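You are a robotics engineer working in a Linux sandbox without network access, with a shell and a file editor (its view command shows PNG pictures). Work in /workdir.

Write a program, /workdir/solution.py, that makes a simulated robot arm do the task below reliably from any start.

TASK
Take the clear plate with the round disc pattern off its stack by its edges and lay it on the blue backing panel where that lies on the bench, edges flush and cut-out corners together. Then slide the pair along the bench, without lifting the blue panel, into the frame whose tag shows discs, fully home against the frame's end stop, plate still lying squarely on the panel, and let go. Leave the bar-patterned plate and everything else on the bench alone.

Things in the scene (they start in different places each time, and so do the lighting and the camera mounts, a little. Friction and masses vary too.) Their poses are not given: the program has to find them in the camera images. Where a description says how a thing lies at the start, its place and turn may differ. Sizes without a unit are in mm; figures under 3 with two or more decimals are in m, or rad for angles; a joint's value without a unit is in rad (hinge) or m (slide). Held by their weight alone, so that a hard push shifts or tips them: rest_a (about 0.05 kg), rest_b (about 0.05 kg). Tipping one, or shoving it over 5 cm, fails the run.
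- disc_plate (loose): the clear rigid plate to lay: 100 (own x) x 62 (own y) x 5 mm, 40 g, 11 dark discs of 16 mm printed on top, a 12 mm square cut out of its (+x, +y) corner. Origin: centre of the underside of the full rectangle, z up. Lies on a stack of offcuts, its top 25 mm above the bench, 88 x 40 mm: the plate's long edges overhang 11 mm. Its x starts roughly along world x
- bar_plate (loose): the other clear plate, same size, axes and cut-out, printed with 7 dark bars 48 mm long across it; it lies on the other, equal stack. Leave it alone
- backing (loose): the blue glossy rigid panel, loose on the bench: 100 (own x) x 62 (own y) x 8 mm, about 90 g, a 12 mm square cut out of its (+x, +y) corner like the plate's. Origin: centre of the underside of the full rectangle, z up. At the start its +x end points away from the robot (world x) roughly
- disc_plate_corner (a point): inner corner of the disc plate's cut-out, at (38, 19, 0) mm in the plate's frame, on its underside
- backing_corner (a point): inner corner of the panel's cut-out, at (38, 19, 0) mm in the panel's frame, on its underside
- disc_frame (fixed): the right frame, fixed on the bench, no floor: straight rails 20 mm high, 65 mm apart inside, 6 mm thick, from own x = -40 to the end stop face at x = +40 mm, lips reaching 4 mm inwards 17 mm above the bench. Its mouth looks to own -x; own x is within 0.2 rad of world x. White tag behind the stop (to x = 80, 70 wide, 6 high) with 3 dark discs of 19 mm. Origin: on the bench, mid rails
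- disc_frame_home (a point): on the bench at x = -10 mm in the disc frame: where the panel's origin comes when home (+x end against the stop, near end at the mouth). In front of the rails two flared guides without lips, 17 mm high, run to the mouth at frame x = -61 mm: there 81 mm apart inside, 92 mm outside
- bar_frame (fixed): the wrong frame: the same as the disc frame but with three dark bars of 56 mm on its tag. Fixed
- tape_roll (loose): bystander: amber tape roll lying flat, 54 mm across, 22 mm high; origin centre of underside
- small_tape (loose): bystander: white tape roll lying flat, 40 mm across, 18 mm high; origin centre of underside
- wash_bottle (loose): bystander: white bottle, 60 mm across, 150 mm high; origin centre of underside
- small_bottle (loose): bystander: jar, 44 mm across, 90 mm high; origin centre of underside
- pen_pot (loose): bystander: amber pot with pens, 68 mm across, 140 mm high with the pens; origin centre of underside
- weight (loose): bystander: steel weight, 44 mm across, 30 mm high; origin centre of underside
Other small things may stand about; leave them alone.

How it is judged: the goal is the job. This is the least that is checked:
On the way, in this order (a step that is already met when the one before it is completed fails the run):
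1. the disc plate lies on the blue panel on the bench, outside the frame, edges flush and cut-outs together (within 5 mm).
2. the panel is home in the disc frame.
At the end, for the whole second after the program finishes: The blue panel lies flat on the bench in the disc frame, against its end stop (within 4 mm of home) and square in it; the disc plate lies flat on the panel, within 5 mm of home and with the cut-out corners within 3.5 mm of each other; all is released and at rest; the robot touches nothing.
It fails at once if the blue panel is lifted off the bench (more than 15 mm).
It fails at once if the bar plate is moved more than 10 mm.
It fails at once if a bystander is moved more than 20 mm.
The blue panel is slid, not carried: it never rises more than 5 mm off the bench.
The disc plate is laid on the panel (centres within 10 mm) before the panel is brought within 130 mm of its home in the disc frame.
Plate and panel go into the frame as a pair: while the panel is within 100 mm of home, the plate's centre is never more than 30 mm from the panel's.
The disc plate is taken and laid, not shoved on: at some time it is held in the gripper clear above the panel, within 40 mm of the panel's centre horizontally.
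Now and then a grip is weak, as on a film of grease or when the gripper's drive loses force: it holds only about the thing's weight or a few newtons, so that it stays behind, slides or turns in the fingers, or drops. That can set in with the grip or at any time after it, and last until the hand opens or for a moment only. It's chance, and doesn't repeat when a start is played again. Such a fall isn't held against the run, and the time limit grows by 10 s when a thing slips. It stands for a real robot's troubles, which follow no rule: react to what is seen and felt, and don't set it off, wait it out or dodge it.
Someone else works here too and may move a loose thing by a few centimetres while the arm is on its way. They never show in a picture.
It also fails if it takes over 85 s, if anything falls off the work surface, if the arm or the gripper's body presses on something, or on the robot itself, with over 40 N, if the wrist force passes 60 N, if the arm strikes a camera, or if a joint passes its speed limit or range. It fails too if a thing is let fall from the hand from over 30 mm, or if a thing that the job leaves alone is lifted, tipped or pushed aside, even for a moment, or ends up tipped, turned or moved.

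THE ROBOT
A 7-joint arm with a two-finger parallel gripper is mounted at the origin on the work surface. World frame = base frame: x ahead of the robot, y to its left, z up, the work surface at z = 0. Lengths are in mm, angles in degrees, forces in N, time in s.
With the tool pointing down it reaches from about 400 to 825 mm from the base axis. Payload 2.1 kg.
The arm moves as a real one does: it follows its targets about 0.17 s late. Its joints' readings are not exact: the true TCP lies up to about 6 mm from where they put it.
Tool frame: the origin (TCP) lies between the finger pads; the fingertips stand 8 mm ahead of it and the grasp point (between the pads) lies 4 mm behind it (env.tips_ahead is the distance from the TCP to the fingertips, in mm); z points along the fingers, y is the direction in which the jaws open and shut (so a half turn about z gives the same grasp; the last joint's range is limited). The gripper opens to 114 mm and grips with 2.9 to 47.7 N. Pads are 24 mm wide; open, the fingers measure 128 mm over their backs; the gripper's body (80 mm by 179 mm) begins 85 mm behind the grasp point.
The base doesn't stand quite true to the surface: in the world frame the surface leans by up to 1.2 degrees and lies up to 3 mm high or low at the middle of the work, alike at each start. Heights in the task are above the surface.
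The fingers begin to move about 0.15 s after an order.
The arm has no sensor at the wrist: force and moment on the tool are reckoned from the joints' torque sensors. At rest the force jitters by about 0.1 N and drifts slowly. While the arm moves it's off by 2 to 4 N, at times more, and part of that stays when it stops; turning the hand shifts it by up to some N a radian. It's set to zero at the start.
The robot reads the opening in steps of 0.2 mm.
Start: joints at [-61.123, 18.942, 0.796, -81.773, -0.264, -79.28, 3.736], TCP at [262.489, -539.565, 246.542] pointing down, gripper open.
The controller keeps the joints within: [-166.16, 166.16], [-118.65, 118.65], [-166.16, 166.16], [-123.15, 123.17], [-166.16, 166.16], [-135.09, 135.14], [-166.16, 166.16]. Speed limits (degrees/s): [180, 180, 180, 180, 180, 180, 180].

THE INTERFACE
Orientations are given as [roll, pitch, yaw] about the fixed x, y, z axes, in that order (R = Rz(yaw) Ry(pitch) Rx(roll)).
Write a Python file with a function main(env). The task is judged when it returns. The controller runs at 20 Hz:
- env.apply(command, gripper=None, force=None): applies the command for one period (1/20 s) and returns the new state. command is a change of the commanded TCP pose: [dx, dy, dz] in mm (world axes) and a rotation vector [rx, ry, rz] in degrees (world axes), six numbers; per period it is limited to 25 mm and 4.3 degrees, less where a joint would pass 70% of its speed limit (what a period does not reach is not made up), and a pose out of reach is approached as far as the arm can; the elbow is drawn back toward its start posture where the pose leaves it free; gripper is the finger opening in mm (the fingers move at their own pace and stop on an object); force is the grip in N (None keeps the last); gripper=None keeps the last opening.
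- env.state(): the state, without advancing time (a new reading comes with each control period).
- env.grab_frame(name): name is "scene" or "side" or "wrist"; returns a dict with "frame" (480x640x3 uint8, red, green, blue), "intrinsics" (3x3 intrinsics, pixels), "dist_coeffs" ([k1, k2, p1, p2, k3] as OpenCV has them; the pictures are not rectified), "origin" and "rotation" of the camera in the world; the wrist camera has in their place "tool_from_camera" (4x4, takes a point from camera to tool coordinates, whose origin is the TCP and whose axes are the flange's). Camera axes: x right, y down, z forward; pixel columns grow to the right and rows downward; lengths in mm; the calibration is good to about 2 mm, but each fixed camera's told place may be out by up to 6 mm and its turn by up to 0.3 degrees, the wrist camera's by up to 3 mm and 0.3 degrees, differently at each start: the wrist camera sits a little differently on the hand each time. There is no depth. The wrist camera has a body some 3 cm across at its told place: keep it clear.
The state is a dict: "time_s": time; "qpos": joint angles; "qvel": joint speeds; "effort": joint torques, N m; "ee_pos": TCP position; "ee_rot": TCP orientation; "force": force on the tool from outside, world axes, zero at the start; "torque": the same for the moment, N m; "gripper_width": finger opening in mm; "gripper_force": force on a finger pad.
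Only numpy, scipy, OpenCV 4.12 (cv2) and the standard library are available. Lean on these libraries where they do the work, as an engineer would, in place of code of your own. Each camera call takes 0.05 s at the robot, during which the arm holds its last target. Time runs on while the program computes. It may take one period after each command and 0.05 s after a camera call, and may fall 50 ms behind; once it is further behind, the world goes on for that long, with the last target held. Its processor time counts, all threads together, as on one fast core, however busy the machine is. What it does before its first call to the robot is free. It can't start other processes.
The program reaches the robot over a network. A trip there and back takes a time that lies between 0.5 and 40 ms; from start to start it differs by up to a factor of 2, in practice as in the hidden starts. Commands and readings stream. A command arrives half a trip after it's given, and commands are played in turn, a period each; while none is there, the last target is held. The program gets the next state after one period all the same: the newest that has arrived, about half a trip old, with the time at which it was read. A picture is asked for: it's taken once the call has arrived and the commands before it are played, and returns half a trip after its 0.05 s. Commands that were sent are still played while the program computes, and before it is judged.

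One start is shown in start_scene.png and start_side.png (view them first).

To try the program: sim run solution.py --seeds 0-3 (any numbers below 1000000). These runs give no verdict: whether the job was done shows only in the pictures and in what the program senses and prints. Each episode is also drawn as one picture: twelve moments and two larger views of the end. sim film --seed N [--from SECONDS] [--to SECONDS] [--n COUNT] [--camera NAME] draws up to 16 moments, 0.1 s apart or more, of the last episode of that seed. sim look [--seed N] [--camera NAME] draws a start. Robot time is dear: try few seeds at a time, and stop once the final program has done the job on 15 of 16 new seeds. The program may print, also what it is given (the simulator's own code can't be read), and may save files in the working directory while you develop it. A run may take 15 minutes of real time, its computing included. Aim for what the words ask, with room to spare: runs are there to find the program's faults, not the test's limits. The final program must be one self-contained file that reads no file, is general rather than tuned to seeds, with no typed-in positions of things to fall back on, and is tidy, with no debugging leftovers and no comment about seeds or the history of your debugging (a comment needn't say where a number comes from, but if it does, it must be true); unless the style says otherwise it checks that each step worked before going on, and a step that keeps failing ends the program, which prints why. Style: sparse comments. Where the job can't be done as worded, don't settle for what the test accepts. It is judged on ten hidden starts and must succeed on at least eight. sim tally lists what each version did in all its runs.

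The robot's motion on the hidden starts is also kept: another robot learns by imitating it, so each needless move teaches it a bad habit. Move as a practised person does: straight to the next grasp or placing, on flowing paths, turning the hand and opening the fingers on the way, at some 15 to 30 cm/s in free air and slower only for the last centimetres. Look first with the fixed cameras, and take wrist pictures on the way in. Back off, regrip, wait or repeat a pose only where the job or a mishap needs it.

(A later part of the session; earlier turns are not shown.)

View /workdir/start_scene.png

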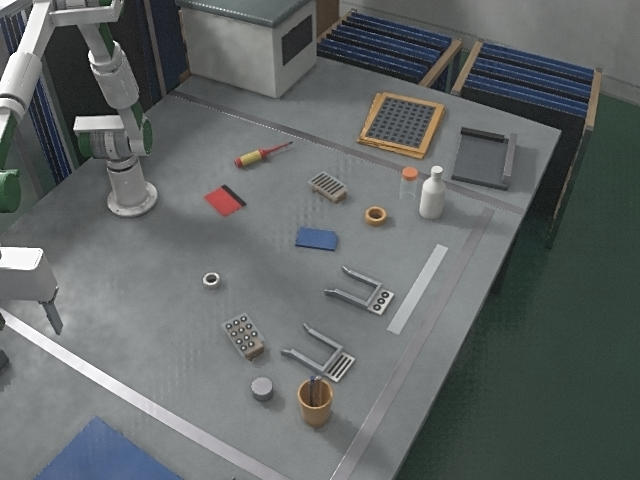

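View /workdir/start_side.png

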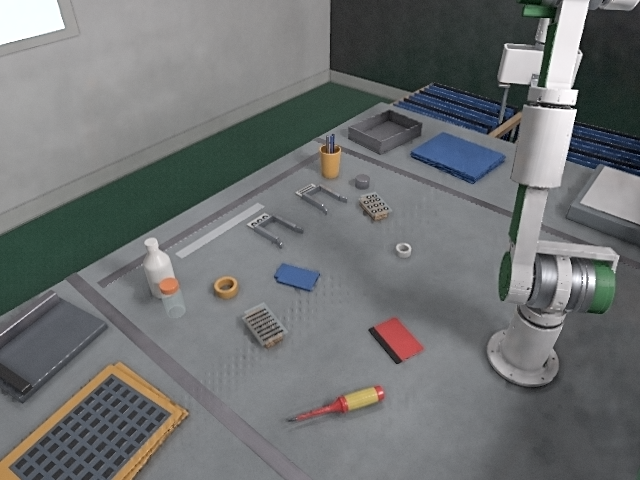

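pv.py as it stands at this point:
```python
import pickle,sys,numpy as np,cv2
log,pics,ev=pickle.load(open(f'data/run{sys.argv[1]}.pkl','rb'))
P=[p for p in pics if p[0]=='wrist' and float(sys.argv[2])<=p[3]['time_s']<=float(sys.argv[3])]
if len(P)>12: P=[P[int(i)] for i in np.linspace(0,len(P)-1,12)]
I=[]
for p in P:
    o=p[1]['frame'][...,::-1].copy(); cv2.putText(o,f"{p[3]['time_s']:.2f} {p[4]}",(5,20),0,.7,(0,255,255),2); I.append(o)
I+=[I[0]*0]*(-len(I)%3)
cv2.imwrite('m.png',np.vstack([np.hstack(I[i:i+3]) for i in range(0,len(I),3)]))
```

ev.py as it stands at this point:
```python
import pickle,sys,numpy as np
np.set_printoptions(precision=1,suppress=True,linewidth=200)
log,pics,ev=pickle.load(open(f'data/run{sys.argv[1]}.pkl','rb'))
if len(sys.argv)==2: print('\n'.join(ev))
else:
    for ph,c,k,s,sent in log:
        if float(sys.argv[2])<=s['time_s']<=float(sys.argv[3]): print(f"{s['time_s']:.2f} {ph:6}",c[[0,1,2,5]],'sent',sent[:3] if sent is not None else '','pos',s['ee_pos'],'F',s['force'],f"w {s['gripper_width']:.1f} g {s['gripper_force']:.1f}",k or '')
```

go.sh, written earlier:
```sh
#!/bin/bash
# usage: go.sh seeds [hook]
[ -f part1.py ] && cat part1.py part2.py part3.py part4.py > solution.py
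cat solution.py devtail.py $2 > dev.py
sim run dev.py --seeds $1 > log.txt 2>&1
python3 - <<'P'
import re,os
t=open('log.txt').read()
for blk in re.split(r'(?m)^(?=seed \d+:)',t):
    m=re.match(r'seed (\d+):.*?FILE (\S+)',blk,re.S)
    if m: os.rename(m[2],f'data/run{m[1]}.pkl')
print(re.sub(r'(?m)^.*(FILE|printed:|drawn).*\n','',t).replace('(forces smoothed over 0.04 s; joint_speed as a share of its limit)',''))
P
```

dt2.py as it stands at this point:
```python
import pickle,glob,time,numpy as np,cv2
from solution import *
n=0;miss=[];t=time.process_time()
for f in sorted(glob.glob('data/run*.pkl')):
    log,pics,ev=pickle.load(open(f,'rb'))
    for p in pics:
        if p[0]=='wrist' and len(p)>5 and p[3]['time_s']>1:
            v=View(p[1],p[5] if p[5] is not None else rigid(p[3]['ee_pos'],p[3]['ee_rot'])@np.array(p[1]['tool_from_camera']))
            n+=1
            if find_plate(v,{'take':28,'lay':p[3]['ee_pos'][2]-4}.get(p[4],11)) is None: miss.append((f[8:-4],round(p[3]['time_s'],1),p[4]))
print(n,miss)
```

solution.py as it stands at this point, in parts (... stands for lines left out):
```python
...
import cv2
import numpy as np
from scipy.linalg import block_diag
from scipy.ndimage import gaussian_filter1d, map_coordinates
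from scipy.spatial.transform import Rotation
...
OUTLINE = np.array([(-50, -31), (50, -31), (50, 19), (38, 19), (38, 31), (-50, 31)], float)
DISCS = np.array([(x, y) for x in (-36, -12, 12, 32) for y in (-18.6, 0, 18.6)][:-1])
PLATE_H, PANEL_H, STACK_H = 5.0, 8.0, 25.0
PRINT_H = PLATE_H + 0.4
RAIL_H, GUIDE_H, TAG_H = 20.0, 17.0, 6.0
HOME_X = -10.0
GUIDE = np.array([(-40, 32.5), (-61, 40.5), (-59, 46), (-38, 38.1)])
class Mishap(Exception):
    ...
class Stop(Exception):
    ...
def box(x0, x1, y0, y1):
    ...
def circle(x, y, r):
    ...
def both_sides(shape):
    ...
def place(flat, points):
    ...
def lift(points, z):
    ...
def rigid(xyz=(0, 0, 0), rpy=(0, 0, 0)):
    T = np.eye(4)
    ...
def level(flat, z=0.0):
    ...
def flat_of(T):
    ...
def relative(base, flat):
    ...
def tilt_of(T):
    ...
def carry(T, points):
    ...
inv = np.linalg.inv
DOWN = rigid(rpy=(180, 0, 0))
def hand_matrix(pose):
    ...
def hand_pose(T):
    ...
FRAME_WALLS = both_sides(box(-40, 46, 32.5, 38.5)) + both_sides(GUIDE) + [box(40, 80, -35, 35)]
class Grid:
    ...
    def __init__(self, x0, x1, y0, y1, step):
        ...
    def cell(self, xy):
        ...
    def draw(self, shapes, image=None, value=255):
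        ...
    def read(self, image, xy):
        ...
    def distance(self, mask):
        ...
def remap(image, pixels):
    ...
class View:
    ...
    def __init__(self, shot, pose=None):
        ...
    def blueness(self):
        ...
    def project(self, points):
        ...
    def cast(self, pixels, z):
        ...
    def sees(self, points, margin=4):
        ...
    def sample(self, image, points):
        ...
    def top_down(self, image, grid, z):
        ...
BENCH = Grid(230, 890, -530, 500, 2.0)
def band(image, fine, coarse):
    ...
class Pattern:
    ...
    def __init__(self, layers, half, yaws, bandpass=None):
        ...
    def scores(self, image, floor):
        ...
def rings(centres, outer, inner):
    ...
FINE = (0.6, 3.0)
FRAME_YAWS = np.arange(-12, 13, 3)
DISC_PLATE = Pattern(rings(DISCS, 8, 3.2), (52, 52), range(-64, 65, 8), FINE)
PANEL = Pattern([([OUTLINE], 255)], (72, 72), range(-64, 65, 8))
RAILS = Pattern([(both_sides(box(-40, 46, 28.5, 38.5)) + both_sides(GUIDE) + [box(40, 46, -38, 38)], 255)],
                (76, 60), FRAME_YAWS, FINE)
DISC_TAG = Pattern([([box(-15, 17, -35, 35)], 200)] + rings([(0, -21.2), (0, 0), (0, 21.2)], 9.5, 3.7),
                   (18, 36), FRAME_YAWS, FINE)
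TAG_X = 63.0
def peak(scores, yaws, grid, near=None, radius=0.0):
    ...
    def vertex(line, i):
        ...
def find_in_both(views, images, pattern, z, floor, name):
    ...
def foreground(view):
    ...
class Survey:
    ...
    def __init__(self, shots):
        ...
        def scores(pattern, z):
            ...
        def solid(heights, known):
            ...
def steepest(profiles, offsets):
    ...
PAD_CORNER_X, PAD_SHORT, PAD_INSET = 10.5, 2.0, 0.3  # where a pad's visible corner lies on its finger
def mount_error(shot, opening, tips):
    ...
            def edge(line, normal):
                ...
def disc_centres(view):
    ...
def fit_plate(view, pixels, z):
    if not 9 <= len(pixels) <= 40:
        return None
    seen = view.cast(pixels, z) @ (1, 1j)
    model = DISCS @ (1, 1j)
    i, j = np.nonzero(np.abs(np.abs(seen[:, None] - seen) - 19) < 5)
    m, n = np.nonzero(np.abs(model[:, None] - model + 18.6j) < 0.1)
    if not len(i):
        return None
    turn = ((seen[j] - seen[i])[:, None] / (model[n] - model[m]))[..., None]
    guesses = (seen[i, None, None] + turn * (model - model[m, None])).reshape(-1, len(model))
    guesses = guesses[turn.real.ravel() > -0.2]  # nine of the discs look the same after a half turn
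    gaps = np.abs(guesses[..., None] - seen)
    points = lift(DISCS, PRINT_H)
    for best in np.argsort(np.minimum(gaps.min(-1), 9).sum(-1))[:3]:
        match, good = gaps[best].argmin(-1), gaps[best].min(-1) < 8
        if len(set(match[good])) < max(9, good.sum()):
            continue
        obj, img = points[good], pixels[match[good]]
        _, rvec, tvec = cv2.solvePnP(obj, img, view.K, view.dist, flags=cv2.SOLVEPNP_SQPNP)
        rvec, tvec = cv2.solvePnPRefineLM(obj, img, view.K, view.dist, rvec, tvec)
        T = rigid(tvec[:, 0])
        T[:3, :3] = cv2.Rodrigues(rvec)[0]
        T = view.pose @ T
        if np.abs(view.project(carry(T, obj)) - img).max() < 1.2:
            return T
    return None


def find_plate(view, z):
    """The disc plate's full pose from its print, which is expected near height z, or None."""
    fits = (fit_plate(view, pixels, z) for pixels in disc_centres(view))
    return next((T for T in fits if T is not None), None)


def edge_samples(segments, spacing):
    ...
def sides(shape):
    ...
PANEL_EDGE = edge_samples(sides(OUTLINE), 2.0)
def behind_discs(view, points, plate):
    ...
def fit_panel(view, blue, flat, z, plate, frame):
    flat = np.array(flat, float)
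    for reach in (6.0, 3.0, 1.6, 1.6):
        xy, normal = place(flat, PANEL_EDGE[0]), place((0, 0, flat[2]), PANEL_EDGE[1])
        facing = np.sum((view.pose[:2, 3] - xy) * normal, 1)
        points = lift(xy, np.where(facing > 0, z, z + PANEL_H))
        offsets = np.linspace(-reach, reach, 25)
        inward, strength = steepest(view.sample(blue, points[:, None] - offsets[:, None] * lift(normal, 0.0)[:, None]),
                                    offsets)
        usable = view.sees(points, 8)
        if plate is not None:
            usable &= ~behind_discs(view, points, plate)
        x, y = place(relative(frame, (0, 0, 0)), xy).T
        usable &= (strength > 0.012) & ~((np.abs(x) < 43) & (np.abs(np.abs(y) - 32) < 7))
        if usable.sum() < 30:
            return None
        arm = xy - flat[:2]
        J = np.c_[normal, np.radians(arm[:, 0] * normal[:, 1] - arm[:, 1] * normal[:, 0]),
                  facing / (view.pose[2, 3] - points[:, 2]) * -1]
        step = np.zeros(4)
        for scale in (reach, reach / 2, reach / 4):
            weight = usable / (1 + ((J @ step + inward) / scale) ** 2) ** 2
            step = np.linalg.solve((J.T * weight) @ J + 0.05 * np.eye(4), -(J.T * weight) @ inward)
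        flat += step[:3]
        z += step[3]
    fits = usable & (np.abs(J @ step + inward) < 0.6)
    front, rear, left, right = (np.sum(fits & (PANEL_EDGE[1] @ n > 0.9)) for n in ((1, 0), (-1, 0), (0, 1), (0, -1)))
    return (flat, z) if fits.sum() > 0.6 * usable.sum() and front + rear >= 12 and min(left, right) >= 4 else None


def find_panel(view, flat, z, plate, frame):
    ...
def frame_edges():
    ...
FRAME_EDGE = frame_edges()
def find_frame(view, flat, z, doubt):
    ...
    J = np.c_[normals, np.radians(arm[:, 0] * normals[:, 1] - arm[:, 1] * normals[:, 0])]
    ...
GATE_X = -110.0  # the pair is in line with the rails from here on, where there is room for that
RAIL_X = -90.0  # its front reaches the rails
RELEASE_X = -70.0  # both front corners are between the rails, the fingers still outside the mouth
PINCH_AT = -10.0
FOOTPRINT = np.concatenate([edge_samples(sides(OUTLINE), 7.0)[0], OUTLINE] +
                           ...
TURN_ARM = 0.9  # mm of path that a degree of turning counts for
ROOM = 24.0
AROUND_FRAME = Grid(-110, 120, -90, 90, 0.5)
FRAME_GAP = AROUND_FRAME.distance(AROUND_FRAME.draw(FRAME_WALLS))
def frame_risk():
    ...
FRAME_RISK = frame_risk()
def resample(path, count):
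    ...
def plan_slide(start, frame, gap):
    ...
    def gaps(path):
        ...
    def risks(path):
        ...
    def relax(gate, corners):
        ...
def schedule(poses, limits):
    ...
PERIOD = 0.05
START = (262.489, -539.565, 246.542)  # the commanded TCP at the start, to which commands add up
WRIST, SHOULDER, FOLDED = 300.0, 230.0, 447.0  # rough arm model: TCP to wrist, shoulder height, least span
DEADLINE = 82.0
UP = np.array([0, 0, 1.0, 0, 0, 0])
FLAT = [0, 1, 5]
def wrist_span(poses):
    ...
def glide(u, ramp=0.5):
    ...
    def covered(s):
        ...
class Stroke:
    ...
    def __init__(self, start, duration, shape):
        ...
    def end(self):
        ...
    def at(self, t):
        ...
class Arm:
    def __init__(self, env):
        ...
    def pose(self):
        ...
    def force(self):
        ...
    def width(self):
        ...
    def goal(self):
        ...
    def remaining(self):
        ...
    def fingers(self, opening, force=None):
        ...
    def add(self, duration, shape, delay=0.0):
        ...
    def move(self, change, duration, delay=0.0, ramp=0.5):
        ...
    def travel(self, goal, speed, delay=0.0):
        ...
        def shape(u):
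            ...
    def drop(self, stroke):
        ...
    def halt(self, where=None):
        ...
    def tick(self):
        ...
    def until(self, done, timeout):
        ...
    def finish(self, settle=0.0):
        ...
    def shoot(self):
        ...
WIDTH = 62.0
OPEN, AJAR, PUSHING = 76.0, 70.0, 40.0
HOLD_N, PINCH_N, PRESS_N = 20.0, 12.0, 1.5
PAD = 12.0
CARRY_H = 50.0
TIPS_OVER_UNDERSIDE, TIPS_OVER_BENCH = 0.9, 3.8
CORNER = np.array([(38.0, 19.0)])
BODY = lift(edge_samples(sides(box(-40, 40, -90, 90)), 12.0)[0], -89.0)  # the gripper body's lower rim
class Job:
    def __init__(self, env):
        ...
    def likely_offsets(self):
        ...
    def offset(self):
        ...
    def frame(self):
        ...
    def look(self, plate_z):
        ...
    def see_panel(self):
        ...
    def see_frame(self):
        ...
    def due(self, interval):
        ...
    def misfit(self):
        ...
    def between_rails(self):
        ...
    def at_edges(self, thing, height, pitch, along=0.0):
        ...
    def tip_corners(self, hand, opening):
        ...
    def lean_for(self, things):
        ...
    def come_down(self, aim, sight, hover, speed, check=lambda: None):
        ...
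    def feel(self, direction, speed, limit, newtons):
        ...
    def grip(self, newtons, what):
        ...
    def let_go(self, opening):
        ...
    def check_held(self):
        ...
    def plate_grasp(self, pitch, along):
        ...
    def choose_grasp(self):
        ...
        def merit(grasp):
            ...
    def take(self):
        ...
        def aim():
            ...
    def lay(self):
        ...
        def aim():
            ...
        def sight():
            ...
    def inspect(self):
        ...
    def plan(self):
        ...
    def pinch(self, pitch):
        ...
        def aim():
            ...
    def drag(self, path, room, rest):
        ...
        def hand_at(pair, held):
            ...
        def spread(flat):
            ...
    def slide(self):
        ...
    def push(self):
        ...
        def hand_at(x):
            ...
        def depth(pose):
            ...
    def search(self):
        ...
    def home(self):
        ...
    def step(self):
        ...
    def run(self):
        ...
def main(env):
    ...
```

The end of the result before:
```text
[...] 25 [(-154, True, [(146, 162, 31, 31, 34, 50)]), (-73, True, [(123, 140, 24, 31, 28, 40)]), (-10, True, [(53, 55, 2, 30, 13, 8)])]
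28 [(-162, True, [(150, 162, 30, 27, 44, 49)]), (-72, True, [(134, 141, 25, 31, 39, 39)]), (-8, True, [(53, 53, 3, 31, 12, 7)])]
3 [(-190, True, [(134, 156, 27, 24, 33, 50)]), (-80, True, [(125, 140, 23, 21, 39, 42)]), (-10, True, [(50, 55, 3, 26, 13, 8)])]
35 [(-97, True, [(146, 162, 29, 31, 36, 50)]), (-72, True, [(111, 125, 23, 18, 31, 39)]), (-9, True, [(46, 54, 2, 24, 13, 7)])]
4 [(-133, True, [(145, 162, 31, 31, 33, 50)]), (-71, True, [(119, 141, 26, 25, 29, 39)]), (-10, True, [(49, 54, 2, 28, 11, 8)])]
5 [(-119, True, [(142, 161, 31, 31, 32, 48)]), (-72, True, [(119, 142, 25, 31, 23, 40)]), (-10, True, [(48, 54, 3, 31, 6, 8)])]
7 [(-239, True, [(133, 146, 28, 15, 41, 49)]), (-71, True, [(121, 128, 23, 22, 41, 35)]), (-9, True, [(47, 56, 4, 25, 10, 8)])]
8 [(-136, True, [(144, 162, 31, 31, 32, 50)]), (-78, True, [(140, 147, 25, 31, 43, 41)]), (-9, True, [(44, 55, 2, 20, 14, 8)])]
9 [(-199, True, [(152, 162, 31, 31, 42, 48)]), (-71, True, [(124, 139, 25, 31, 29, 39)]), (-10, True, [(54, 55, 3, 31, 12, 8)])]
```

```bash
cd /workdir && cat > dt4.py <<'E'
import pickle,glob,re,numpy as np,cv2
src=open('solution.py').read().replace("        if np.abs(view.project(carry(T, obj)) - img).max() < 1.2:","        LOG.append((len(pixels),len(obj),np.abs(view.project(carry(T, obj)) - img).max().round(2)))\n        if np.abs(view.project(carry(T, obj)) - img).max() < 1.2:")
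LOG=[]; exec(src)
for f in sorted(glob.glob('data/run*.pkl')):
    log,pics,ev=pickle.load(open(f,'rb')); out=[]
    for p in pics:
        if p[0]=='wrist' and len(p)>5 and p[5] is not None:
            v=View(p[1],p[5]); LOG.clear(); T=find_plate(v,{'take':28,'lay':p[3]['ee_pos'][2]-4}.get(p[4],11))
            if len(LOG)!=1 or LOG[0][1]<11 or LOG[0][2]>.6 or '104' in f: out.append((round(p[3]['time_s'],1),p[4],[(a,b,float(c)) for a,b,c in LOG]))
    print(f[8:-4],out)
E
python3 dt4.py;  python3 pv.py 104 10.8 11
```

View /workdir/m.png

```text
0 [(4.0, 'take', [(10, 10, 0.85)])]
1 [(7.6, 'slide', [(11, 11, 0.69)])]
10 [(3.9, 'take', [(10, 10, 0.12)]), (6.7, 'lay', [(10, 10, 0.15)]), (7.2, 'search', [(12, 11, 1.07)]), (7.7, 'take', [(12, 10, 0.94)])]
102 [(4.1, 'take', [(9, 9, 0.15)]), (7.8, 'lay', [(10, 10, 0.24)]), (8.2, 'lay', [(10, 10, 0.28)]), (13.6, 'drag', [(11, 9, 0.15)]), (14.1, 'drag', [(11, 9, 0.22)])]
104 [(3.9, 'take', [(13, 11, 0.13)]), (4.2, 'take', [(16, 11, 0.27)]), (4.6, 'take', [(13, 11, 0.23)]), (6.6, 'lay', [(12, 11, 0.15)]), (6.9, 'lay', [(11, 11, 0.16)]), (7.2, 'lay', [(12, 11, 0.19)]), (8.0, '', [(12, 11, 0.14)]), (9.3, 'drag', [(11, 11, 0.16)]), (9.6, 'drag', [(10, 10, 0.19)]), (9.9, 'drag', [(12, 10, 0.22)]), (10.4, 'drag', [(11, 10, 0.23)]), (10.9, '', [(10, 9, 0.14)]), (14.5, '', [(12, 11, 0.37)])]
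11 []
12 [(5.5, 'lay', [(11, 11, 0.62)]), (11.3, 'drag', [(11, 11, 0.67)])]
13 [(1.9, 'take', [(13, 10, 0.12)])]
14 [(17.1, 'touch', [(9, 9, 0.29)])]
15 [(9.7, 'drag', [(11, 11, 0.71)])]
18 []
19 [(2.4, 'take', [(10, 9, 0.14)])]
2 [(3.9, 'take', [(14, 11, 0.65)])]
25 [(4.2, 'take', [(11, 9, 0.17)]), (9.7, 'drag', [(11, 11, 0.63)])]
28 [(4.0, 'take', [(10, 10, 0.13)])]
3 []
35 []
4 [(3.6, 'take', [(10, 10, 0.1)]), (9.1, 'search', [(11, 10, 0.12)]), (9.3, 'take', [(10, 10, 0.15)])]
41 []
5 [(2.5, 'take', [(10, 10, 0.12)]), (15.1, 'touch', [(9, 9, 0.22)])]
7 []
8 []
9 [(5.7, 'search', [(9, 9, 0.14)])]
```

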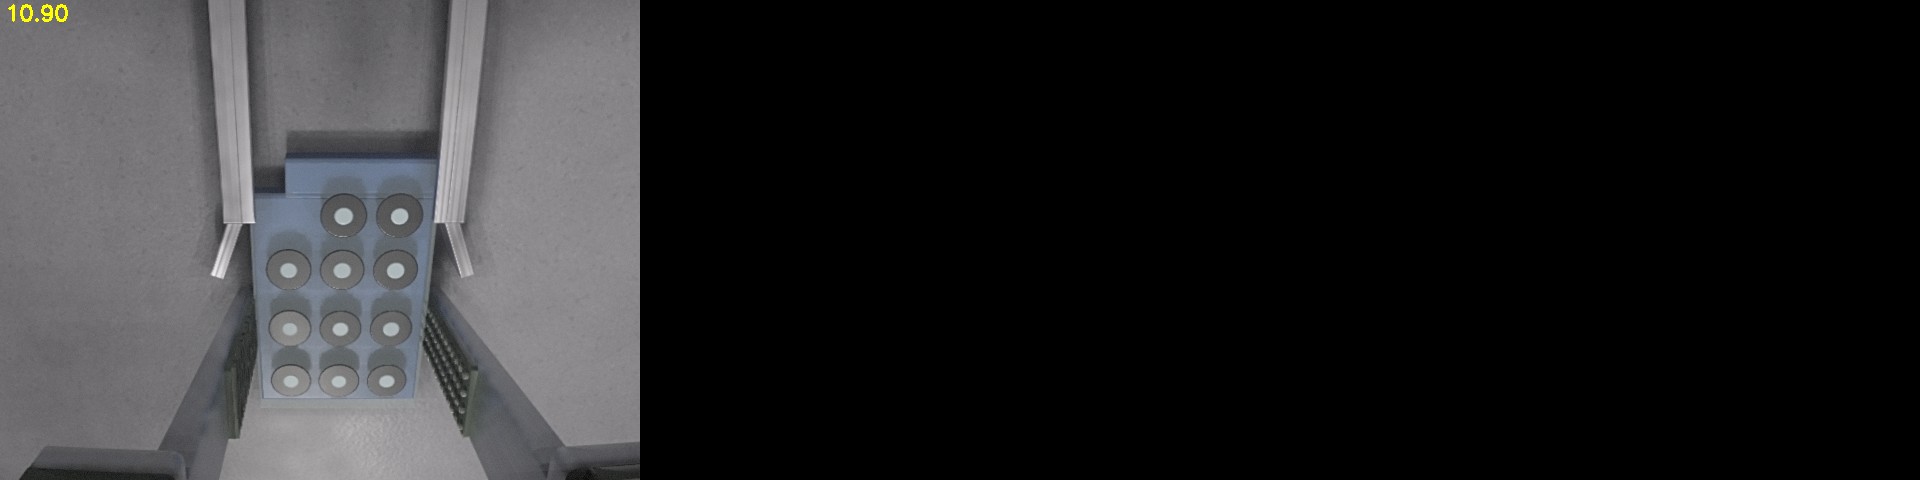

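```bash
cd /workdir && cat > dt5.py <<'E'
import pickle,glob,re,numpy as np,cv2
from solution import *
rng=np.random.default_rng(0)
def nums(s): return np.array(s.split(),float)
for n in (104,102,13,35):
    log,pics,ev=pickle.load(open(f'data/run{n}.pkl','rb'))
    fr=[re.search(r'see_frame True \[(.*?)\]',e) for e in ev]; fr=[nums(m[1]) for m in fr if m]
    for p in pics:
        if p[0]=='wrist' and p[5] is not None and p[4] in ('','drag'):
            T0=find_plate(View(p[1],p[5]),11); bad=[0,0]; err=0; cnt=[]
            for k in range(25):
                sh=dict(p[1]); im=sh['frame'].astype(np.float32); g=rng.uniform(0,.2)
                im=cv2.warpAffine(im,np.float32([[1,0,rng.uniform(-.5,.5)],[0,1,rng.uniform(-.5,.5)]]),(640,480),flags=cv2.INTER_CUBIC)
                sh['frame']=np.clip(im*(1-g)+g*215+rng.normal(0,2,im.shape),0,255).astype(np.uint8)
                v=View(sh,p[5]); T=find_plate(v,11)
                if T is None: bad[0]+=1; cnt.append([len(x) for x in disc_centres(v)]); continue
                err=max(err,np.linalg.norm(T[:3,3]-T0[:3,3]))
                if p[4]=='': bad[1]+=find_panel(v,flat_of(T)+rng.normal(0,1.5,3)*(1,1,.3),T[2,3]-8+rng.normal(0,.7),T,fr[-1]) is None
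            print(n,round(p[3]['time_s'],1),bad,round(err,2),cnt[:3])
E
python3 dt5.py
```

```text
104 8.0 [0, 0] 0.48 []
104 9.3 [0, 0] 0.35 []
104 9.6 [1, 0] 0.38 [[11, 11, 11]]
104 9.9 [0, 0] 0.59 []
104 10.4 [0, 0] 0.51 []
104 10.9 [0, 0] 0.5 []
104 14.5 [0, 0] 0.35 []
102 13.6 [0, 0] 0.25 []
102 14.1 [0, 0] 0.26 []
102 20.9 [0, 0] 0.34 []
13 7.0 [0, 0] 0.28 []
13 8.5 [0, 0] 0.28 []
13 8.8 [0, 0] 0.24 []
13 9.1 [0, 0] 0.28 []
13 9.7 [0, 0] 0.27 []
13 10.1 [0, 1] 0.25 []
13 13.8 [0, 0] 0.29 []
35 8.2 [0, 0] 0.27 []
35 9.5 [0, 0] 0.32 []
35 10.0 [0, 0] 0.31 []
35 10.3 [0, 0] 0.34 []
35 10.7 [0, 0] 0.28 []
35 11.1 [0, 0] 0.26 []
35 11.9 [0, 0] 0.25 []
35 15.6 [0, 0] 0.31 []
```

```bash
cd /workdir && python3 - <<'E'
s=open('solution.py').read()
a=s.index("        if len(set(match[good])) < max(9, good.sum()):"); b=s.index("def find_plate(view, z):")
s=s[:a]+'''        while len(set(match[good])) >= max(9, good.sum()):
            obj, img = points[good], pixels[match[good]]
            _, rvec, tvec = cv2.solvePnP(obj, img, view.K, view.dist, flags=cv2.SOLVEPNP_SQPNP)
            rvec, tvec = cv2.solvePnPRefineLM(obj, img, view.K, view.dist, rvec, tvec)
            T = rigid(tvec[:, 0])
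            T[:3, :3] = cv2.Rodrigues(rvec)[0]
            T = view.pose @ T
            errors = np.abs(view.project(carry(T, obj)) - img).max(1)
            if errors.max() < 1.0:
                return T
            good[np.flatnonzero(good)[errors.argmax()]] = False
    return None


'''+s[b:]
open('solution.py','w').write(s)
E
python3 dt2.py; python3 dt5.py | grep -v '\[0, 0\]'
cat > dt6.py <<'E'
import pickle,glob,re,numpy as np,cv2
src=open('solution.py').read().replace("    return (flat, z) if fits.sum()","    LOG.append((int(fits.sum()),int(usable.sum()),int(front),int(rear),int(left),int(right),flat.round(1),round(z,1)))\n    return (flat, z) if fits.sum()")
LOG=[]; exec(src)
rng=np.random.default_rng(0)
def nums(s): return np.array(s.split(),float)
for f in sorted(glob.glob('data/run*.pkl')):
    log,pics,ev=pickle.load(open(f,'rb')); out=[]
    fr=[re.search(r'see_frame True \[(.*?)\]',e) for e in ev]; fr=[nums(m[1]) for m in fr if m]
    if not fr: continue
    for p in pics:
        if p[0]=='wrist' and len(p)>5 and p[5] is not None and p[4]=='':
            v=View(p[1],p[5]); T=find_plate(v,11); R=[];bad=[]
            for k in range(20):
                LOG.clear(); r=find_panel(v,flat_of(T)+rng.normal(0,2,3)*(1,1,.3),T[2,3]-8+rng.normal(0,.7),T,fr[-1])
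                if r is None: bad.append(list(LOG))
                else: R.append(np.r_[r[0],r[1]])
            if bad or np.ptp(R,axis=0).max()>.7: print(f,round(relative(fr[-1],flat_of(T))[0]),len(bad),np.ptp(R,axis=0).round(1),flat_of(T).round(1),bad[:1])
E
python3 dt6.py
```

```text
368 [('0', 3.8, 'take'), ('102', 3.9, 'take'), ('11', 3.6, 'take'), ('11', 3.9, 'take'), ('15', 4.0, 'take'), ('19', 2.1, 'take'), ('25', 3.9, 'take')]
13 10.1 [0, 1] 0.25 []
data/run7.pkl -9 0 [0.4 0.8 1.  0.9] [691.5 142.8 -11.4] []
```

```bash
cd /workdir && sim run solution.py --seeds 108-111 | sed 's/(forces smoothed.*limit)//'
```

```text
seed 108: ran (16.0 s, 0.33 s of it while the program computed)
  peaks : {'wrist_N': 8.6, 'joint_speed': 0.21}; upsets: ['backing was moved 27 mm at 2.5 s']
  printed:
    done: the pair is home in the disc frame
seed 109: ran (15.31 s, 0.26 s of it while the program computed)
  peaks : {'wrist_N': 9.24, 'joint_speed': 0.15}
  printed:
    done: the pair is home in the disc frame
seed 110: ran (14.42 s, 0.44 s of it while the program computed)
  peaks : {'wrist_N': 7.99, 'joint_speed': 0.16}
  printed:
    done: the pair is home in the disc frame
seed 111: ran (16.47 s, 0.27 s of it while the program computed)
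  peaks : {'wrist_N': 8.2, 'joint_speed': 0.17}
  printed:
    done: the pair is home in the disc frame
seed 108 drawn, picture: /workdir/pics/film_68_108.png
seed 109 drawn, picture: /workdir/pics/film_68_109.png
seed 110 drawn, picture: /workdir/pics/film_68_110.png
seed 111 drawn, picture: /workdir/pics/film_68_111.png
4 run
```

```bash
cd /workdir && sim run solution.py --seeds 112-115 | sed 's/(forces smoothed.*limit)//'; sim run solution.py --seeds 116-119 | sed 's/(forces smoothed.*limit)//'
```

```text
seed 112: ran (20.93 s, 0.72 s of it while the program computed)
  peaks : {'wrist_N': 38.2, 'joint_speed': 0.55}
  printed:
    done: the pair is home in the disc frame
seed 113: ran (15.89 s, 0.48 s of it while the program computed)
  peaks : {'wrist_N': 9.28, 'joint_speed': 0.19}
  printed:
    done: the pair is home in the disc frame
seed 114: ran (15.55 s, 0.33 s of it while the program computed)
  peaks : {'wrist_N': 9.25, 'joint_speed': 0.17}
  printed:
    done: the pair is home in the disc frame
seed 115: ran (18.81 s, 0.94 s of it while the program computed)
  peaks : {'wrist_N': 8.24, 'joint_speed': 0.24}
  printed:
    done: the pair is home in the disc frame
seed 112 drawn, picture: /workdir/pics/film_72_112.png
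seed 113 drawn, picture: /workdir/pics/film_72_113.png
seed 114 drawn, picture: /workdir/pics/film_72_114.png
seed 115 drawn, picture: /workdir/pics/film_72_115.png
4 run
seed 116: ran (16.66 s, 0.64 s of it while the program computed)
  peaks : {'wrist_N': 7.71, 'joint_speed': 0.18}
  printed:
    done: the pair is home in the disc frame
seed 117: ran (17.56 s, 0.42 s of it while the program computed)
  peaks : {'wrist_N': 9.04, 'joint_speed': 0.19}; upsets: ['backing was moved 29 mm at 2.3 s']
  printed:
    done: the pair is home in the disc frame
seed 118: ran (17.57 s, 0.32 s of it while the program computed)
  peaks : {'wrist_N': 8.38, 'joint_speed': 0.18}; upsets: ['backing was moved 15 mm at 4.9 s']
  printed:
    done: the pair is home in the disc frame
seed 119: ran (16.14 s, 0.33 s of it while the program computed)
  peaks : {'wrist_N': 8.71, 'joint_speed': 0.26}; upsets: ['backing was moved 27 mm at 2.5 s']
  printed:
    done: the pair is home in the disc frame
seed 116 drawn, picture: /workdir/pics/film_76_116.png
seed 117 drawn, picture: /workdir/pics/film_76_117.png
seed 118 drawn, picture: /workdir/pics/film_76_118.png
seed 119 drawn, picture: /workdir/pics/film_76_119.png
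4 run
```

View /workdir/pics/film_72_112.png

```bash
cd /workdir && ./go.sh 112 && python3 ev.py 112 && python3 - <<'E'
import pickle,numpy as np
log,pics,ev=pickle.load(open('data/run112.pkl','rb'))
print([(round(l[3]['time_s'],2),l[0],np.round(l[3]['force'],0).tolist()) for l in log if np.linalg.norm(l[3]['force'])>9])
E
```

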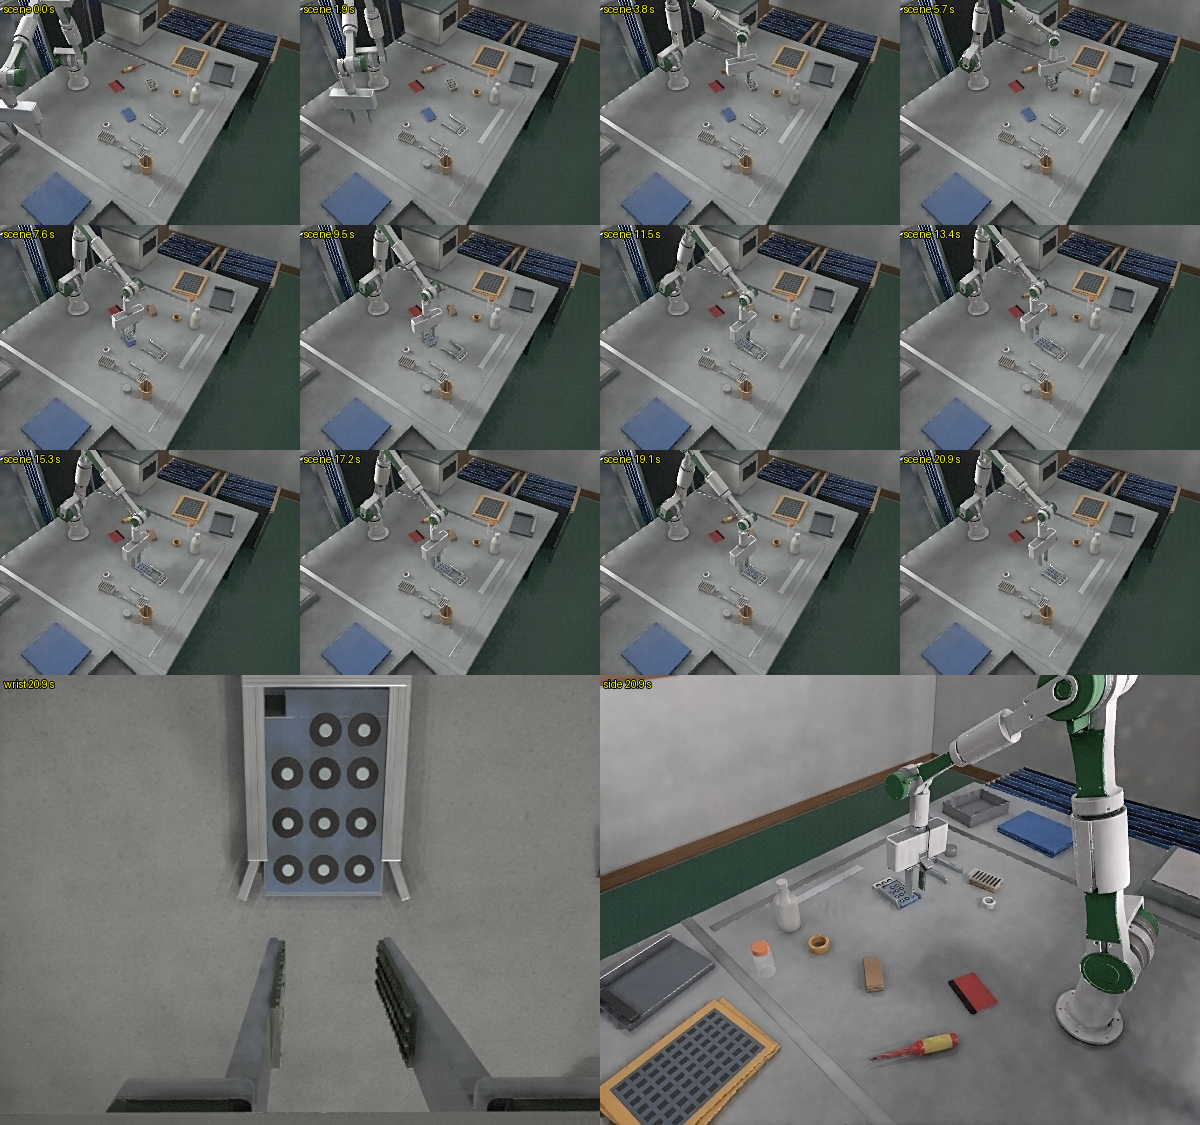

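```text
seed 112: ran (15.92 s, 0.31 s of it while the program computed)
  peaks : {'wrist_N': 7.92, 'joint_speed': 0.25}
    done: the pair is home in the disc frame
    END t=14.5 panel [-9.2 -1.1  0.3] plate [-9.7 -1.4 -0.4] offs [array([-1.9,  3.8, -0. ]), array([-4.4,  4.1, -0. ])] mount [-1.2 -1.6 -0.5]
    tall room 197.0 feel ['sp (4, 0) ']
1 run

0.00 == __init__
0.49 == take
0.49   choose_grasp (4, 0) 
3.50   look False 
3.72   look True [424.7 248.3  20.9  -0.3   0.3 -34.9] hand [421.5 205.4  92.   -0.1   3.7 -34.3]
4.03   look True [424.5 245.3  21.2   0.1   0.4 -35.2] hand [425.7 239.2  82.7  -0.    3.9 -34.3]
4.34   look True [424.4 244.3  21.1  -0.1   0.3 -35.1] hand [426.2 248.6  63.    0.2   3.9 -35.1]
4.64 == grip
4.99 == lay
6.56   look True [440.   52.4  52.2   0.5  -0.  -27.6] hand [439.4  52.4  60.    0.2   3.7 -27.7]
6.56   see_panel False 
6.78   look True [440.2   3.8  52.    0.3   0.1 -26.5] hand [439.7   3.7  59.9   0.1   3.9 -26.6]
6.78   see_panel True [440.2 -45.7 -25.6] z -2.4 misfit 50.2 inframe [-165.6  -34.   -19.5]
7.09   look True [441.3 -39.3  50.6   0.3   0.1 -25.3] hand [440.8 -39.4  58.4   0.1   3.8 -25.5]
7.09   see_panel True [439.2 -42.3 -25.8] z -3.1 misfit 45.7 inframe [-166.9  -30.7  -19.7]
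7.40   look True [441.7 -43.5  31.1   0.3   0.1 -25.7] hand [441.1 -43.6  39.    0.1   3.8 -25.9]
7.40   see_panel True [439.3 -41.9 -25.9] z -3.0 misfit 26.1 inframe [-167.   -30.4  -19.7]
7.65 == feel
8.17   look True [439.4 -42.    5.8   0.1   0.2 -26.1] hand [438.9 -42.1  13.5  -0.    4.  -26.2]
8.17   see_panel True [439.8 -42.2 -26. ] z -2.2 misfit 0.4 inframe [-165.2  -30.6  -19.8]
8.17   see_frame False 
8.17 == slide
8.17 == pinch
8.82 == grip
9.12 == drag
9.48   look True [441.3 -41.    5.9   0.2   0.5 -24.7] hand [432.1 -37.1   9.9  -0.1   2.1 -24.5]
9.48   see_frame False 
9.79   look True [466.3 -27.4   6.1   0.1   0.2 -14.5] hand [456.5 -25.2  10.   -0.1   2.2 -14.4]
9.79   see_frame False 
10.11   look True [495.9 -18.1   6.2   0.1   0.4  -7.1] hand [485.9 -17.3  10.2  -0.1   2.1  -6.9]
10.11   see_frame True [608.9 -30.2  -7.3] prior [607.3 -29.5  -6.1]
10.57   look True [521.5 -18.7   6.4   0.2   0.3  -6.5] hand [511.5 -18.   10.4  -0.    2.   -6.3]
10.57   see_frame True [608.5 -30.3  -7.1] prior [607.3 -29.5  -6.1]
10.98   look True [537.  -21.    6.6   0.2   0.4  -8.2] hand [527.  -20.   10.5   0.    2.   -8. ]
10.98   see_panel True [537.2 -21.1  -8.1] z -1.8 misfit 0.4 inframe [-71.9   0.3  -1. ]
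10.98   see_frame True [608.2 -30.6  -7.7] prior [607.3 -29.5  -6.1]
10.98 == push
13.13 == feel
14.50   look True [598.  -30.5   8.    1.   -0.3  -7.8] hand [530.8 -19.8  61.    0.1  -0.2  -7.8]
14.50   see_panel True [598.6 -30.3  -7.1] z -1.4 misfit 1.4 inframe [-9.6 -1.   0.6]
14.50   see_frame True [607.8 -30.4  -7.4] prior [607.3 -29.5  -6.1]
[]
```

```bash
cd /workdir && sim tally | tail -40; python3 - <<'E'
import cv2,numpy as np
im=cv2.imread('pics/film_72_112.png')
T=[cv2.resize(im[r*225+75:r*225+155,c*300+100:c*300+190],None,fx=5,fy=5,interpolation=cv2.INTER_CUBIC) for r in (1,2) for c in range(4)]
cv2.imwrite('m.png',np.vstack([np.hstack(T[:4]),np.hstack(T[4:])]))
E
python3 ev.py 112 9.1 11.1; cat gate.py
```

View /workdir/m.png

```text
versions 1-7: 40 runs
version 8, dev.py: 4 runs, on seeds 4,7,13,15; peak wrist force 10 N, highest fall 0 mm, largest shift of a thing to be left alone 0 mm
version 9, dev.py: 6 runs, on seeds 18-19,25,28,35,41; peak wrist force 9 N, highest fall 0 mm, largest shift of a thing to be left alone 0 mm
version 10, dev.py: 1 runs, on seeds 10; peak wrist force 8 N, highest fall 29 mm, largest shift of a thing to be left alone 0 mm
version 11, dev.py: 1 runs, on seeds 9; peak wrist force 8 N, highest fall 23 mm, largest shift of a thing to be left alone 0 mm
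version 12, dev.py: 1 runs, on seeds 4; peak wrist force 8 N, highest fall 36 mm, largest shift of a thing to be left alone 0 mm
version 13, dev.py: 1 runs, on seeds 12; peak wrist force 9 N, highest fall 0 mm, largest shift of a thing to be left alone 0 mm
version 14, solution.py: 4 runs, on seeds 100-103; peak wrist force 9 N, highest fall 0 mm, largest shift of a thing to be left alone 0 mm
version 15, dev.py: 1 runs, on seeds 102; peak wrist force 8 N, highest fall 0 mm, largest shift of a thing to be left alone 0 mm
version 16, solution.py: 4 runs, on seeds 104-107; peak wrist force 10 N, highest fall 0 mm, largest shift of a thing to be left alone 0 mm
version 17, dev.py: 1 runs, on seeds 104; peak wrist force 8 N, highest fall 0 mm, largest shift of a thing to be left alone 0 mm
version 18, solution.py as it stands: 12 runs, on seeds 108-119; peak wrist force 38 N, highest fall 1 mm, largest shift of a thing to be left alone 0 mm
version 19, dev.py: 1 runs, on seeds 112; peak wrist force 8 N, highest fall 0 mm, largest shift of a thing to be left alone 0 mm
9.12 grip   [0. 0. 0. 0.] sent [430.8 -37.8   9.8] pos [430.8 -37.4   9.8] F [1.1 0.1 0.5] w 61.8 g 12.0 
9.17 drag   [0.5 0.3 0.  0.2] sent [430.8 -37.8   9.8] pos [430.8 -37.4   9.8] F [0.6 0.4 0.1] w 61.8 g 12.0 
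9.22 drag   [ 0.9  0.4 -0.   0.4] sent [431.3 -37.5   9.8] pos [430.8 -37.4   9.8] F [0.7 0.5 0.1] w 61.8 g 12.0 
9.27 drag   [ 1.7  0.8 -0.   0.8] sent [432.2 -37.1   9.8] pos [430.8 -37.4   9.8] F [0.9 0.4 0.1] w 61.8 g 12.0 
9.32 drag   [ 2.4  1.2 -0.   1.1] sent [433.9 -36.3   9.7] pos [430.8 -37.5   9.8] F [0.2 0.5 0.2] w 61.8 g 12.0 
9.37 drag   [ 3.1  1.5 -0.   1.4] sent [436.3 -35.1   9.7] pos [430.8 -37.5   9.8] F [-0.5 -0.4 -0.1] w 61.8 g 12.0 
9.42 drag   [ 3.8  1.9 -0.1  1.7] sent [439.5 -33.5   9.6] pos [431.5 -37.4   9.8] F [-0.3  0.  -0.8] w 61.8 g 12.0 
9.53 drag   [ 9.3  4.5 -0.1  4. ] sent [443.3 -31.7   9.6] pos [437.9 -34.4   9.9] F [-1.5 -0.3 -1.8] w 61.8 g 12.0 
9.58 drag   [ 7.6  3.6 -0.1  3.2] sent [452.7 -27.2   9.5] pos [442.  -32.7   9.9] F [-1.2 -0.1 -1.1] w 61.8 g 12.0 
9.63 drag   [ 5.6  2.5 -0.1  2.2] sent [460.3 -23.6   9.4] pos [445.8 -30.8   9.9] F [-1.3 -0.2 -0. ] w 61.8 g 12.0 
9.68 drag   [ 5.3  2.1 -0.   1.9] sent [465.9 -21.1   9.3] pos [450.  -28.3   9.9] F [-1.2 -0.8  0.4] w 61.8 g 12.0 
9.73 drag   [ 4.7  1.5 -0.   1.4] sent [471.1 -19.    9.3] pos [455.7 -25.6  10. ] F [-1.8 -0.3  1.6] w 61.8 g 12.0 
9.84 drag   [ 8.6  1.1 -0.   1.4] sent [475.8 -17.4   9.2] pos [467.9 -20.8  10.1] F [-2.2 -0.8  1.2] w 61.8 g 12.0 
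9.89 drag   [ 3.5 -0.3 -0.   0.1] sent [484.4 -16.3   9.2] pos [471.3 -19.3  10.1] F [-1.3  0.1  1. ] w 61.8 g 12.0 
9.94 drag   [ 3.3 -0.4 -0.   0. ] sent [487.9 -16.6   9.2] pos [475.1 -18.3  10.1] F [-2.  -0.2  3.2] w 61.8 g 12.0 
9.99 drag   [ 3.1 -0.3  0.   0. ] sent [491.2 -17.    9.2] pos [480.6 -17.5  10.2] F [-1.7  0.6  1.8] w 61.8 g 12.0 
10.04 drag   [ 2.4 -0.3 -0.   0. ] sent [494.3 -17.3   9.2] pos [484.8 -17.3  10.2] F [-2.3  1.9  4.3] w 61.8 g 12.0 
10.16 drag   [ 5.8  0.1  0.1 -0.7] sent [496.7 -17.6   9.2] pos [492.7 -17.6  10.2] F [-1.8  0.1  6.1] w 61.8 g 12.0 
10.21 drag   [2.8 0.5 0.1 1.3] sent [502.5 -17.5   9.3] pos [494.7 -17.9  10.2] F [-3.   0.3  6.2] w 61.8 g 12.0 
10.26 drag   [2.4 0.1 0.1 0.1] sent [505.3 -17.    9.4] pos [497.8 -18.1  10.3] F [-2.8  0.6  6.7] w 61.8 g 12.0 
10.31 drag   [ 2.1 -0.2  0.1 -0.3] sent [507.7 -16.9   9.5] pos [500.8 -18.2  10.3] F [-3.3  1.2  6.5] w 61.8 g 12.0 
10.36 drag   [ 2.1 -0.3  0.1 -0.3] sent [509.9 -17.2   9.6] pos [503.5 -18.2  10.3] F [-2.5  0.3  5.7] w 61.8 g 12.0 
10.41 drag   [ 2.1 -0.4  0.1 -0.4] sent [511.9 -17.5   9.7] pos [506.1 -18.2  10.3] F [-2.7  0.7  4.6] w 61.8 g 12.0 
10.46 drag   [ 2.1 -0.5  0.1 -0.4] sent [514.  -17.9   9.8] pos [508.4 -18.1  10.3] F [-2.8  1.4  5.2] w 61.8 g 12.0 
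10.51 drag   [ 2.1 -0.5  0.1 -0.3] sent [516.1 -18.3   9.9] pos [510.9 -18.   10.4] F [-2.8  0.6  5.6] w 61.8 g 12.0 
10.62 drag   [ 4.6 -1.   0.1 -0.4] sent [518.1 -18.8  10. ] pos [515.7 -18.   10.4] F [-1.7  0.1  4.2] w 61.8 g 12.0 
10.68 drag   [ 1.8 -0.9  0.1 -0.8] sent [522.7 -19.8  10. ] pos [517.  -18.1  10.4] F [-2.5  0.8  5.3] w 61.8 g 12.0 
10.72 drag   [ 2.  -0.5  0.1  0.2] sent [524.6 -20.7  10.1] pos [519.4 -18.4  10.5] F [-2.4  1.3  4.3] w 61.8 g 12.0 
10.78 drag   [ 1.4 -0.3  0.1  0. ] sent [526.5 -21.2  10.2] pos [521.6 -18.7  10.5] F [-2.9  0.4  5.2] w 61.8 g 12.0 
10.82 drag   [ 0.7 -0.1  0.1  0.1] sent [528.  -21.5  10.2] pos [523.7 -19.1  10.5] F [-3.   0.8  5.4] w 61.8 g 12.0 
10.88 drag   [0.3 0.  0.1 0.3] sent [528.7 -21.6  10.3] pos [525.6 -19.6  10.5] F [-2.1  1.5  5.3] w 61.8 g 12.0 
10.93        [ 0.  0.  0. -0.] sent [529.  -21.6  10.4] pos [526.9 -20.   10.5] F [-1.7  1.2  4.9] w 61.8 g 12.0 {'gripper': 76.0, 'force': None}
11.03 push   [ 0.  0.  0. -0.] sent [529.  -21.6  10.4] pos [528.3 -20.5  10.5] F [-2.1  1.6  5.3] w 61.8 g 12.0 
11.08 push   [ 0.  0. -0. -0.] sent [529.  -21.6  10.4] pos [530.3 -20.4   9.8] F [-1.   0.8  0.2] w 64.9 g 0.0 
import pickle,sys,re,numpy as np
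from solution import *
np.set_printoptions(precision=1,suppress=True,linewidth=200)
for sd in sys.argv[1:]:
    log,pics,ev=pickle.load(open(f'data/run{sd}.pkl','rb'))
    i=[k for k,e in enumerate(ev) if '== push' in e]
    if not i: continue
    num=lambda s:np.array(s.split(),float)
    F=[num(re.search(r'\[(.*?)\]',e)[1]) for e in ev[:i[0]] if 'see_frame True' in e][-1]
    L=[re.findall(r'\[(.*?)\]',e) for e in ev[:i[0]] if 'look True' in e][-1]; held=relative(num(L[1])[FLAT],num(L[0])[FLAT])
    P=np.array([relative(F,flat_of(level([*l[3]['ee_pos'][:2],l[3]['ee_rot'][2]])@level(held))) for l in log if l[0]=='drag'])
    m=P[:,0]>-112; P=P[m]
    print(sd,'x',P[::2,0].round().astype(int),'\n   front y',(P[:,1]+50*np.radians(P[:,2]))[::2])
```

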